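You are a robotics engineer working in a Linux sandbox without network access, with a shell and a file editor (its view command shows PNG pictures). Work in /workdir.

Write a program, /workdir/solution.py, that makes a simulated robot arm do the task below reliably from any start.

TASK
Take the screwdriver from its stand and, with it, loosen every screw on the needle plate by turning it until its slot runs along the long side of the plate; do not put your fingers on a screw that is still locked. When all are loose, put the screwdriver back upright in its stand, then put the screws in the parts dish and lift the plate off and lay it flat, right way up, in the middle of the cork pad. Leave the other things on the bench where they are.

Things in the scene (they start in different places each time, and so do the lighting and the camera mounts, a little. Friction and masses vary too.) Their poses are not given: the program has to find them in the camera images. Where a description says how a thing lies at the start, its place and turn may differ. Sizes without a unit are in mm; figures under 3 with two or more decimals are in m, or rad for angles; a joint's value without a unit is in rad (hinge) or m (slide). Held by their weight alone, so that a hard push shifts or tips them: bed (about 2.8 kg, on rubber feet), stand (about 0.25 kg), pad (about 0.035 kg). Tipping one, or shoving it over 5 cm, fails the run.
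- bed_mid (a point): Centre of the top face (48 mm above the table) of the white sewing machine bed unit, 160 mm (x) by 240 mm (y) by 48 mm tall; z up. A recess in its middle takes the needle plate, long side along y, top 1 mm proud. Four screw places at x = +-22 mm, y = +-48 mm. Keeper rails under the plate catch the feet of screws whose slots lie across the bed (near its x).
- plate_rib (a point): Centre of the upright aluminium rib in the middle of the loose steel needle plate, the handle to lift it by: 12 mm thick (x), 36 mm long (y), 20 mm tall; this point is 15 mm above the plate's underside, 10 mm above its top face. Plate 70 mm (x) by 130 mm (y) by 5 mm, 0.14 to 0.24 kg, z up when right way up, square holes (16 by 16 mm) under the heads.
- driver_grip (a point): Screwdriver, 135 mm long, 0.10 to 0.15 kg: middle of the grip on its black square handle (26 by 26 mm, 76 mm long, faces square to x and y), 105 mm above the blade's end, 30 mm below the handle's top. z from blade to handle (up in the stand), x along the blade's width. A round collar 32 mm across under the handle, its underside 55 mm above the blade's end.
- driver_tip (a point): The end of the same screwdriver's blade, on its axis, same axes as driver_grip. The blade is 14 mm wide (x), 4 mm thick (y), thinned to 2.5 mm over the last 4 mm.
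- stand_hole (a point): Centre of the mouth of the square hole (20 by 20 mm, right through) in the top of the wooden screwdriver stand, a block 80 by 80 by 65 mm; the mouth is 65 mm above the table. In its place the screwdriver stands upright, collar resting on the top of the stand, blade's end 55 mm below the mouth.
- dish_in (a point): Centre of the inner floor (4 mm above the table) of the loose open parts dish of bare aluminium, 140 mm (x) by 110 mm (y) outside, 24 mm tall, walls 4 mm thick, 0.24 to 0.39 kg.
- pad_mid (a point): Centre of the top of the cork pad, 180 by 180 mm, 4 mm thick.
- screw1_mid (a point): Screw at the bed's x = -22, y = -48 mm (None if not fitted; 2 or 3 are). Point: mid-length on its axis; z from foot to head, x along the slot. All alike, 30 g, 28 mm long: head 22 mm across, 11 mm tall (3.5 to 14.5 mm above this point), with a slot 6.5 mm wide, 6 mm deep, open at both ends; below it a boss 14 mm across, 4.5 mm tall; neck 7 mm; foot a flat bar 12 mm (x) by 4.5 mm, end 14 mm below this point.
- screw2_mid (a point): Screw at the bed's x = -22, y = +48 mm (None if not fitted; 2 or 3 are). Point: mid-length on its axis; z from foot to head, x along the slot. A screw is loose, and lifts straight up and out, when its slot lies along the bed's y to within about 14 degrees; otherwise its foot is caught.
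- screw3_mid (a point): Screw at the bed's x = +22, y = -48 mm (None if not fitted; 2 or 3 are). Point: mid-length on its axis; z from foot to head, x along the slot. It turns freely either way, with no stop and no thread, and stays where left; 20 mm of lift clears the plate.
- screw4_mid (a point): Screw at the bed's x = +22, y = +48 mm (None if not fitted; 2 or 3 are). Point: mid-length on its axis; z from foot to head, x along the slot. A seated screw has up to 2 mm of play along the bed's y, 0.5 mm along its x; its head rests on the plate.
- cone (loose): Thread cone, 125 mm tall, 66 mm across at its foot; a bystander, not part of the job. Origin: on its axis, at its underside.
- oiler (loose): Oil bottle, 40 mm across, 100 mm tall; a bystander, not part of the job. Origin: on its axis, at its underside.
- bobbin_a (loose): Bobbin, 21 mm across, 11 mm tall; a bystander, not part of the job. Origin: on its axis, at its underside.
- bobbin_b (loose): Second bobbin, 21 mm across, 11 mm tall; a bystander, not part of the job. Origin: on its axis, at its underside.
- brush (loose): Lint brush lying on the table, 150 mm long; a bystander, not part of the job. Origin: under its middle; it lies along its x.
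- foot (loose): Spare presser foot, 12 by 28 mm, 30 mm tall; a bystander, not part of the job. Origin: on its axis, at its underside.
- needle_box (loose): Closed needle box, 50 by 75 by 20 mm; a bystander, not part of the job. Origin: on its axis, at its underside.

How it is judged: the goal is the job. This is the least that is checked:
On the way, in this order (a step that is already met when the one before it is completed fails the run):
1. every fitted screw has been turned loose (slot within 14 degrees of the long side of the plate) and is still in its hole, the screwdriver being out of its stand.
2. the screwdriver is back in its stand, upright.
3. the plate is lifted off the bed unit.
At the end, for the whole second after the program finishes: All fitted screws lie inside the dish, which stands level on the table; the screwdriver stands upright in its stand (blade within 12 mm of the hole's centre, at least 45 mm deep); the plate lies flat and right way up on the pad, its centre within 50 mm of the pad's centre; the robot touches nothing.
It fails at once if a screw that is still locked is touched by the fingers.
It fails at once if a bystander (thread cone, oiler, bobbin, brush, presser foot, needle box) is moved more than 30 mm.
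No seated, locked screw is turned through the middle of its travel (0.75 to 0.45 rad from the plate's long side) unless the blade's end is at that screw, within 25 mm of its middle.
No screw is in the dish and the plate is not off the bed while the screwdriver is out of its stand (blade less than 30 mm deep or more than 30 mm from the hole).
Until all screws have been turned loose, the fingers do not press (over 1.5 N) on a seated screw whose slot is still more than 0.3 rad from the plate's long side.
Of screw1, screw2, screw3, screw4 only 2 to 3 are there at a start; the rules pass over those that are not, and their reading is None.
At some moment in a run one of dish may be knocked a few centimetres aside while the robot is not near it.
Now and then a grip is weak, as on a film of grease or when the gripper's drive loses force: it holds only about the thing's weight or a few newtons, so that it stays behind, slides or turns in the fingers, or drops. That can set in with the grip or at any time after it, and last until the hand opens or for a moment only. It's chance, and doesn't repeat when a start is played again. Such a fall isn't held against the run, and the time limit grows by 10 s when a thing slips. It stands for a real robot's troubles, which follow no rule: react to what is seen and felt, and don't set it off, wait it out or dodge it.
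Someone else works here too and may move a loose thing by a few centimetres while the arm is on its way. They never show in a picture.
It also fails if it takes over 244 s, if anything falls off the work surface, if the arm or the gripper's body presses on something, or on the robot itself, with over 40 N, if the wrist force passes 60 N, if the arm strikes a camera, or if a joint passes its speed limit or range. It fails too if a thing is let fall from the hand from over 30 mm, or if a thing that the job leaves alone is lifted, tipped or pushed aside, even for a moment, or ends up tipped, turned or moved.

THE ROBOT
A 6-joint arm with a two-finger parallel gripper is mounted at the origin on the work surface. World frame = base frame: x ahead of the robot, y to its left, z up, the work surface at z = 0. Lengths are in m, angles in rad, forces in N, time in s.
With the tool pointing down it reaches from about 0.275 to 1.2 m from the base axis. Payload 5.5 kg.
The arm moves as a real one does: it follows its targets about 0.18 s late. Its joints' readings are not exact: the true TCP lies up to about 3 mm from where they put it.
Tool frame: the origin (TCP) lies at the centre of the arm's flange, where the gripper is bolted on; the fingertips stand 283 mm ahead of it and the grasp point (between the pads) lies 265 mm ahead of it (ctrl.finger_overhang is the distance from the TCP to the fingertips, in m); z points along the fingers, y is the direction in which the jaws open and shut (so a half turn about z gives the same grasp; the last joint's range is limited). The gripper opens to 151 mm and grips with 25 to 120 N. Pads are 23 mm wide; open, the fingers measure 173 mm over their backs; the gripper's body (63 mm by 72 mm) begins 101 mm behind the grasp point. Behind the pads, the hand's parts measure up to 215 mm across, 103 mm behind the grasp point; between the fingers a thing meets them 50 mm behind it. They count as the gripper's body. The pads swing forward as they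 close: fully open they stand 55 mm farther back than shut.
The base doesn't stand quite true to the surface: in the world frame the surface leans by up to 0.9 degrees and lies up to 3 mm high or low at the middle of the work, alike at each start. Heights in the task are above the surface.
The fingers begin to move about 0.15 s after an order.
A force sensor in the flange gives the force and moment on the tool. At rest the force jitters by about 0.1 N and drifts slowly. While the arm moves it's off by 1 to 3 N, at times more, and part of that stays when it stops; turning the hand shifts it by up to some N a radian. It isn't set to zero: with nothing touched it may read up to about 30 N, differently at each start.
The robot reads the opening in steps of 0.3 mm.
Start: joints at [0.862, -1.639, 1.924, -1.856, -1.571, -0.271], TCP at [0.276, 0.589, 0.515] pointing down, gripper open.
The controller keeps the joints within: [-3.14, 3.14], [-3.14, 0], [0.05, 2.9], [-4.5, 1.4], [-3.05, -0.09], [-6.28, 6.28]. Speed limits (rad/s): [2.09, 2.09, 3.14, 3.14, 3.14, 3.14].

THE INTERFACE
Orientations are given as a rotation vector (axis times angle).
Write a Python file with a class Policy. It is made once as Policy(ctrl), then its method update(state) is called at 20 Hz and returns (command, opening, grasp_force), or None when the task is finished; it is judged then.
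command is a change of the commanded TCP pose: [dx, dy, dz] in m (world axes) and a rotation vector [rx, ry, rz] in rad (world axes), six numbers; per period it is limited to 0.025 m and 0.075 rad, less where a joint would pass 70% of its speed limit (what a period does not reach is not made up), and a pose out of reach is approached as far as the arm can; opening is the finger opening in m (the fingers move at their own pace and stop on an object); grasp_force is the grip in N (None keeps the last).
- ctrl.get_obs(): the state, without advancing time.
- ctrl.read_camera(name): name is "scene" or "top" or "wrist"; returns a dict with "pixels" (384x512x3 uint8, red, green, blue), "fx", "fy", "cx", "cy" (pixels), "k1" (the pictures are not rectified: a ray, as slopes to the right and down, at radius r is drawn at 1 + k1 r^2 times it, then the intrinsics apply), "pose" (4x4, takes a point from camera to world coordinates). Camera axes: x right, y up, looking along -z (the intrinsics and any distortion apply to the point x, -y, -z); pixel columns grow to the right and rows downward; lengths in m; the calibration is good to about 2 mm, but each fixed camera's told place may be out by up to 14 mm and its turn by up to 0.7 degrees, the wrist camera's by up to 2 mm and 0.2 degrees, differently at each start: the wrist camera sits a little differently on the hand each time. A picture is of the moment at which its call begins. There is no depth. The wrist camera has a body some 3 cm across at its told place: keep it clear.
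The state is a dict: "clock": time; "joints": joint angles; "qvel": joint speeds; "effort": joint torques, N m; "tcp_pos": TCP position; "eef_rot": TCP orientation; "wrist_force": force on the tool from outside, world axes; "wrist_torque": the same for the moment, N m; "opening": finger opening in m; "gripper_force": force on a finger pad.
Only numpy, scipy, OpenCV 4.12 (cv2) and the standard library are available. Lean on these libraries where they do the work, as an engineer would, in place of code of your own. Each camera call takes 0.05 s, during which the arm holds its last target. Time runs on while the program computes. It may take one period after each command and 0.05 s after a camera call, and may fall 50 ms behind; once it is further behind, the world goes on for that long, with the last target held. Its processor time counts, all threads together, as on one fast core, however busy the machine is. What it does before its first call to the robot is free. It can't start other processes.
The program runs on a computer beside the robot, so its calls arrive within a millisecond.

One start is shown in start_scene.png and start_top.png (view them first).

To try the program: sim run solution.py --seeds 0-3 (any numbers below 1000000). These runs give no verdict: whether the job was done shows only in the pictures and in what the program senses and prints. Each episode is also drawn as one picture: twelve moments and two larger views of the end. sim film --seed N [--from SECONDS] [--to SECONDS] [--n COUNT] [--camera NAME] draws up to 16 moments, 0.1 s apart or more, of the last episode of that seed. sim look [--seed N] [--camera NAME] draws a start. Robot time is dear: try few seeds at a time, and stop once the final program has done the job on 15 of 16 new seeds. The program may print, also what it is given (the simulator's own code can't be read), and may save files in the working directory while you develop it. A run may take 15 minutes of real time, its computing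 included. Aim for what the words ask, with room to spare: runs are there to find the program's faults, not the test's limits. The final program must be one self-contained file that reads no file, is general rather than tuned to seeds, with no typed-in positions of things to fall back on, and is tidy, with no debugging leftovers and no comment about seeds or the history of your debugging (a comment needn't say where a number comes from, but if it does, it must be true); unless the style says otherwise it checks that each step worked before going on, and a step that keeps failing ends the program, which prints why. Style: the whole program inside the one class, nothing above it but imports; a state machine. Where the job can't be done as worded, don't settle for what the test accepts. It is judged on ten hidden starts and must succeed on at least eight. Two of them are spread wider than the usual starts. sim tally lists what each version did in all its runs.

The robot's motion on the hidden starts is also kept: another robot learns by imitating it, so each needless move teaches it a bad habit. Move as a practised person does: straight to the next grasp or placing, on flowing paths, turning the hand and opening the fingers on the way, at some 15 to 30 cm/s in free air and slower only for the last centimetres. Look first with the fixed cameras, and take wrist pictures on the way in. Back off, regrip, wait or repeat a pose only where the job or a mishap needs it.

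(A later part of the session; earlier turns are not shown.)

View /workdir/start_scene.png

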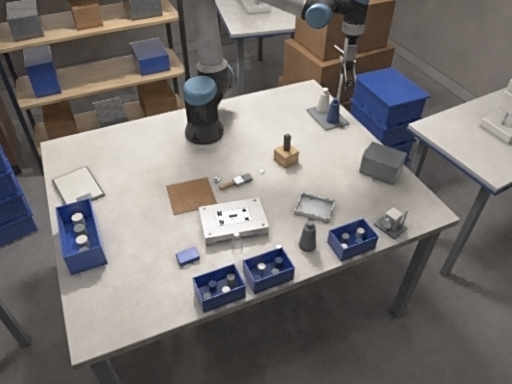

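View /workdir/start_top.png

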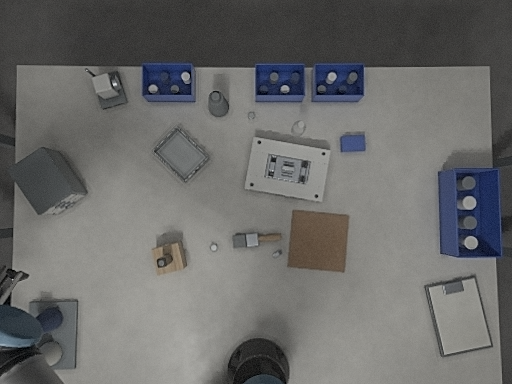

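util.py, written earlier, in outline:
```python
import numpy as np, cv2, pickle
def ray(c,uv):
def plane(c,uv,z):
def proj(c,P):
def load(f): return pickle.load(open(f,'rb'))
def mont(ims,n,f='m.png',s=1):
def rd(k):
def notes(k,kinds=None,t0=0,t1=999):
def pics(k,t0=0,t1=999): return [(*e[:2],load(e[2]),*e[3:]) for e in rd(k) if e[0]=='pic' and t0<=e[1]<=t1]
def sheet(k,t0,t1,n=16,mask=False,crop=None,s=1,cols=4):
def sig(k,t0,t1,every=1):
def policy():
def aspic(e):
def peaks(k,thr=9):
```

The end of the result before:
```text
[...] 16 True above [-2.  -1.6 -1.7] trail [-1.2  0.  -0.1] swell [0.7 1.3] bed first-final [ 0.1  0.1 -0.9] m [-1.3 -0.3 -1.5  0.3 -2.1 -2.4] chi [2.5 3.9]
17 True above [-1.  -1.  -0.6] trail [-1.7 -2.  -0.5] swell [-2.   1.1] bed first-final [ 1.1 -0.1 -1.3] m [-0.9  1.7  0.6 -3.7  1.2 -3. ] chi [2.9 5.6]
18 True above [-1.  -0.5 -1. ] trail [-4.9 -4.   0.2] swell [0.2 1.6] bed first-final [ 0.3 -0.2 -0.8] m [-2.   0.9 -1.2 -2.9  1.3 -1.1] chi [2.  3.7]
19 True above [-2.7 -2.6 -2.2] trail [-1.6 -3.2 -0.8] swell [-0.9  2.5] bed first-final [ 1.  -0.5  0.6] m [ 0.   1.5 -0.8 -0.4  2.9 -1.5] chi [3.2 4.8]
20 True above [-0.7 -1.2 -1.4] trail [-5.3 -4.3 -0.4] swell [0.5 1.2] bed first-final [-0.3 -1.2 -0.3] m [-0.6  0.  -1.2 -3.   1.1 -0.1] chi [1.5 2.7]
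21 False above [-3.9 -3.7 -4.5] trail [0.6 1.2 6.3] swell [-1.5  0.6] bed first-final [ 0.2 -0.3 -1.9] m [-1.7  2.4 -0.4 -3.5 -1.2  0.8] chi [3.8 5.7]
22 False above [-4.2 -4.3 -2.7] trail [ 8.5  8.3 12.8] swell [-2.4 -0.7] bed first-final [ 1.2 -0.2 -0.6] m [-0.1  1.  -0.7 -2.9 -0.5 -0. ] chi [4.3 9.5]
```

```bash
cd /workdir; cat > t6.py <<'E'
from util import *
import sys
np.set_printoptions(precision=2,suppress=True,linewidth=200)
grid = np.linspace(-1, 1, 7);square = np.stack(np.meshgrid(grid, grid, 0.0), -1)[:, :, 0]
def hole(p,q,s):
    g=np.arange(-12,13)*.001;pts=np.stack(np.meshgrid(g,g,0.),-1)[:,:,0]+(*s.place,.049)
    L=np.log(p.brightness(p.sample(q,p.world('bed',pts))[0])+10)
    ins=np.percentile(L[7:18,7:18],80)
    sides=[np.median(a) for a in (L[1:3,7:18],L[-3:-1,7:18],L[7:18,1:3],L[7:18,-3:-1])]
    return np.sort(sides)[1]-ins
out=[]
for k in map(int,sys.argv[1:]):
    P=pics(k);p=policy();p.table_mid=P[1][3][9:11].copy();D={i:[] for i in range(4)}
    N=[e for e in rd(k) if e[0]=='note'];t1=[e for e in N if e[2][0]=='screw'][0][1];ts={round(e[1],2) for e in N if e[2][0]=='place'}
    for e,nx in zip(P[1:],P[2:]):
        if e[1]>t1 or round(e[1]+.05,2) not in ts: continue
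        q=aspic(e);p.x[:12]=nx[3][:12];q.spin=q.velocity=np.zeros(3)
        for i,s in enumerate(p.screws):
            c=np.r_[s.place,.06]
            if not p.sample(q,p.world('bed',c+.009*square))[1].all(): continue
            D[i].append((hole(p,q,s),p.find_slot(q,c)[2]))
    for i in D:
        a=np.array(D[i])
        if len(a): out.append((np.median(a[:,0]),k,i,len(a),'hole',np.percentile(a[:,0],[0,10,50,90,100]),'con',np.percentile(a[:,1],[0,10,50,100])))
for o in sorted(out,key=lambda o:o[0]):print(*o[1:])
E
python3 t6.py 1 2 3 4 5 7 8 9 11 12 14 15 16 17 18 19 20 21 22
```

```text
3 1 12 hole [-0.87 -0.81 -0.66 -0.04 -0.01] con [0.58 0.59 1.15 1.21]
20 0 11 hole [-1.09 -1.02 -0.63 -0.16 -0.12] con [0.99 1.04 1.52 1.88]
4 1 41 hole [-0.95 -0.71 -0.54 -0.26  0.17] con [0.85 1.27 1.68 1.86]
9 1 31 hole [-0.68 -0.63 -0.53 -0.32  0.04] con [0.88 1.44 1.57 1.73]
14 0 18 hole [-1.09 -0.79 -0.49 -0.17 -0.13] con [0.71 0.8  1.03 1.82]
18 1 35 hole [-0.64 -0.53 -0.46 -0.3   0.08] con [0.52 1.08 1.15 1.22]
8 3 44 hole [-0.61 -0.56 -0.46 -0.28 -0.12] con [0.98 1.21 1.59 1.78]
20 3 48 hole [-0.83 -0.64 -0.43 -0.3  -0.17] con [0.93 1.23 1.35 1.58]
21 3 38 hole [-0.99 -0.77 -0.34 -0.02  0.05] con [0.81 0.97 1.24 1.63]
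8 0 9 hole [-0.53 -0.45 -0.34 -0.14 -0.12] con [0.81 0.94 1.05 1.29]
14 2 30 hole [-0.78 -0.72 -0.34 -0.22 -0.08] con [0.   0.71 1.12 1.4 ]
5 1 31 hole [-0.76 -0.48 -0.33 -0.12  0.09] con [0.64 0.88 1.26 1.7 ]
16 1 29 hole [-0.59 -0.48 -0.32 -0.18 -0.09] con [0.73 1.33 1.56 1.78]
17 0 9 hole [-0.54 -0.53 -0.32 -0.19 -0.15] con [0.51 0.52 0.6  0.81]
12 0 7 hole [-0.45 -0.45 -0.29 -0.25 -0.24] con [1.22 1.23 1.34 1.54]
16 0 14 hole [-0.41 -0.38 -0.29 -0.15 -0.11] con [0.98 1.02 1.5  1.73]
11 3 62 hole [-0.71 -0.43 -0.28 -0.06 -0.01] con [0.31 0.57 0.69 1.03]
5 2 18 hole [-1.03 -0.54 -0.26  0.06  0.11] con [0.98 1.   1.31 1.49]
9 0 10 hole [-0.29 -0.29 -0.25 -0.22 -0.22] con [1.01 1.01 1.03 1.1 ]
8 2 24 hole [-0.49 -0.37 -0.25 -0.13 -0.08] con [0.94 0.99 1.34 1.58]
9 2 22 hole [-0.67 -0.64 -0.25 -0.06 -0.03] con [1.04 1.05 1.43 1.67]
2 3 45 hole [-0.73 -0.43 -0.24 -0.04  0.03] con [0.44 0.5  0.79 1.47]
2 1 36 hole [-0.53 -0.4  -0.23 -0.16 -0.09] con [0.38 0.46 0.6  0.83]
1 3 42 hole [-0.62 -0.45 -0.23 -0.11  0.05] con [0.97 1.16 1.4  1.6 ]
14 1 48 hole [-0.48 -0.42 -0.22 -0.02  0.05] con [0.   0.54 0.99 1.1 ]
17 3 39 hole [-0.36 -0.29 -0.21 -0.15 -0.07] con [0.53 0.56 0.63 0.73]
7 2 21 hole [-0.33 -0.33 -0.2  -0.04  0.04] con [0.84 0.96 1.04 1.22]
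22 0 16 hole [-0.59 -0.46 -0.2  -0.03  0.01] con [0.31 0.35 0.89 1.5 ]
5 0 10 hole [-0.49 -0.47 -0.2  -0.15 -0.09] con [0.88 0.98 1.07 1.11]
12 3 18 hole [-0.53 -0.44 -0.19 -0.1  -0.09] con [0.72 1.35 1.5  1.7 ]
7 3 51 hole [-0.51 -0.41 -0.18 -0.1  -0.07] con [0.62 0.89 1.11 1.31]
7 0 15 hole [-0.82 -0.74 -0.17 -0.11 -0.04] con [0.92 1.   1.16 1.53]
15 3 45 hole [-0.45 -0.33 -0.17  0.07  0.15] con [0.   0.56 0.71 0.98]
20 2 28 hole [-0.53 -0.27 -0.15 -0.02  0.  ] con [0.97 0.99 1.1  1.2 ]
18 0 14 hole [-0.3  -0.23 -0.14 -0.1  -0.09] con [0.69 0.7  0.86 0.95]
22 1 47 hole [-0.56 -0.32 -0.14 -0.03  0.04] con [0.   0.53 0.77 1.39]
21 2 17 hole [-0.83 -0.55 -0.13  0.02  0.22] con [0.55 0.56 0.65 1.44]
4 3 52 hole [-0.61 -0.3  -0.13 -0.07  0.02] con [0.84 0.91 1.   1.45]
22 2 30 hole [-0.57 -0.34 -0.12  0.06  0.17] con [0.42 0.49 0.61 1.33]
4 2 35 hole [-0.48 -0.43 -0.12 -0.05  0.05] con [0.63 0.8  1.23 1.65]
11 0 41 hole [-0.45 -0.38 -0.11 -0.03  0.02] con [0.42 0.44 0.52 0.86]
19 3 28 hole [-0.23 -0.21 -0.1  -0.02  0.07] con [0.42 0.47 0.61 0.99]
2 2 20 hole [-0.45 -0.39 -0.1  -0.02 -0.  ] con [0.42 0.44 0.48 0.66]
15 0 15 hole [-0.5  -0.45 -0.1  -0.03 -0.02] con [0.26 0.31 0.8  0.9 ]
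19 0 8 hole [-0.16 -0.14 -0.09  0.    0.01] con [0.   0.16 0.38 0.89]
15 2 18 hole [-0.39 -0.26 -0.09  0.01  0.08] con [0.   0.34 0.78 0.99]
16 2 22 hole [-0.58 -0.53 -0.09 -0.01  0.02] con [0.78 0.79 0.9  1.54]
11 1 67 hole [-0.6  -0.37 -0.07  0.02  0.05] con [0.21 0.48 0.57 1.1 ]
3 3 58 hole [-0.87 -0.16 -0.04  0.02  0.07] con [0.61 0.69 0.75 1.36]
18 3 39 hole [-0.61 -0.44 -0.03  0.03  0.05] con [0.56 0.57 0.63 1.17]
1 2 12 hole [-0.42 -0.4  -0.03  0.04  0.06] con [0.99 1.   1.07 1.28]
17 2 24 hole [0.5  0.51 0.61 0.72 0.9 ] con [0.   0.   0.   0.28]
17 1 37 hole [0.37 0.49 0.62 0.74 0.76] con [0.   0.   0.   0.31]
15 1 48 hole [0.35 0.41 0.64 0.83 0.89] con [0.   0.   0.   0.41]
11 2 55 hole [0.35 0.54 0.68 0.75 0.78] con [0.   0.   0.   0.29]
19 1 28 hole [0.59 0.62 0.74 0.95 1.  ] con [0.   0.   0.   0.35]
18 2 31 hole [0.41 0.52 0.75 0.86 0.9 ] con [0.   0.   0.   0.43]
2 0 21 hole [0.49 0.62 0.75 0.85 0.87] con [0.   0.   0.   0.29]
3 2 37 hole [0.73 0.75 0.83 0.89 0.95] con [0.   0.   0.   0.35]
19 2 20 hole [0.68 0.69 0.83 0.91 0.92] con [0.   0.   0.   0.14]
21 1 34 hole [0.63 0.69 0.87 1.03 1.14] con [0.   0.   0.45 0.81]
3 0 28 hole [0.82 0.84 0.92 1.   1.11] con [0.   0.   0.   0.32]
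22 3 52 hole [0.49 0.62 0.95 1.15 1.23] con [0.   0.   0.   0.77]
8 1 43 hole [0.72 0.79 0.98 1.19 1.27] con [0.   0.   0.38 0.61]
9 3 44 hole [0.87 0.92 0.98 1.24 1.33] con [0.   0.   0.   0.67]
4 0 36 hole [0.27 0.94 1.09 1.23 1.42] con [0.   0.   0.   0.63]
16 3 37 hole [0.77 0.97 1.12 1.22 1.24] con [0.   0.   0.53 0.71]
14 3 66 hole [0.79 1.03 1.13 1.26 1.38] con [0.   0.   0.45 0.64]
21 0 16 hole [0.92 0.98 1.14 1.43 1.46] con [0.   0.   0.   0.48]
20 1 40 hole [1.09 1.1  1.17 1.28 1.4 ] con [0.   0.   0.49 0.66]
7 1 51 hole [1.02 1.05 1.17 1.31 1.39] con [0.   0.   0.   0.64]
5 3 38 hole [0.92 1.01 1.18 1.29 1.36] con [0.   0.   0.   0.64]
1 1 38 hole [1.09 1.12 1.29 1.37 1.49] con [0.   0.   0.23 0.67]
1 0 16 hole [1.18 1.2  1.29 1.37 1.49] con [0.   0.   0.46 0.7 ]
12 1 12 hole [1.01 1.07 1.35 1.45 1.56] con [0.   0.   0.   0.67]
12 2 18 hole [1.28 1.33 1.46 1.56 1.64] con [0.   0.   0.39 0.68]
```

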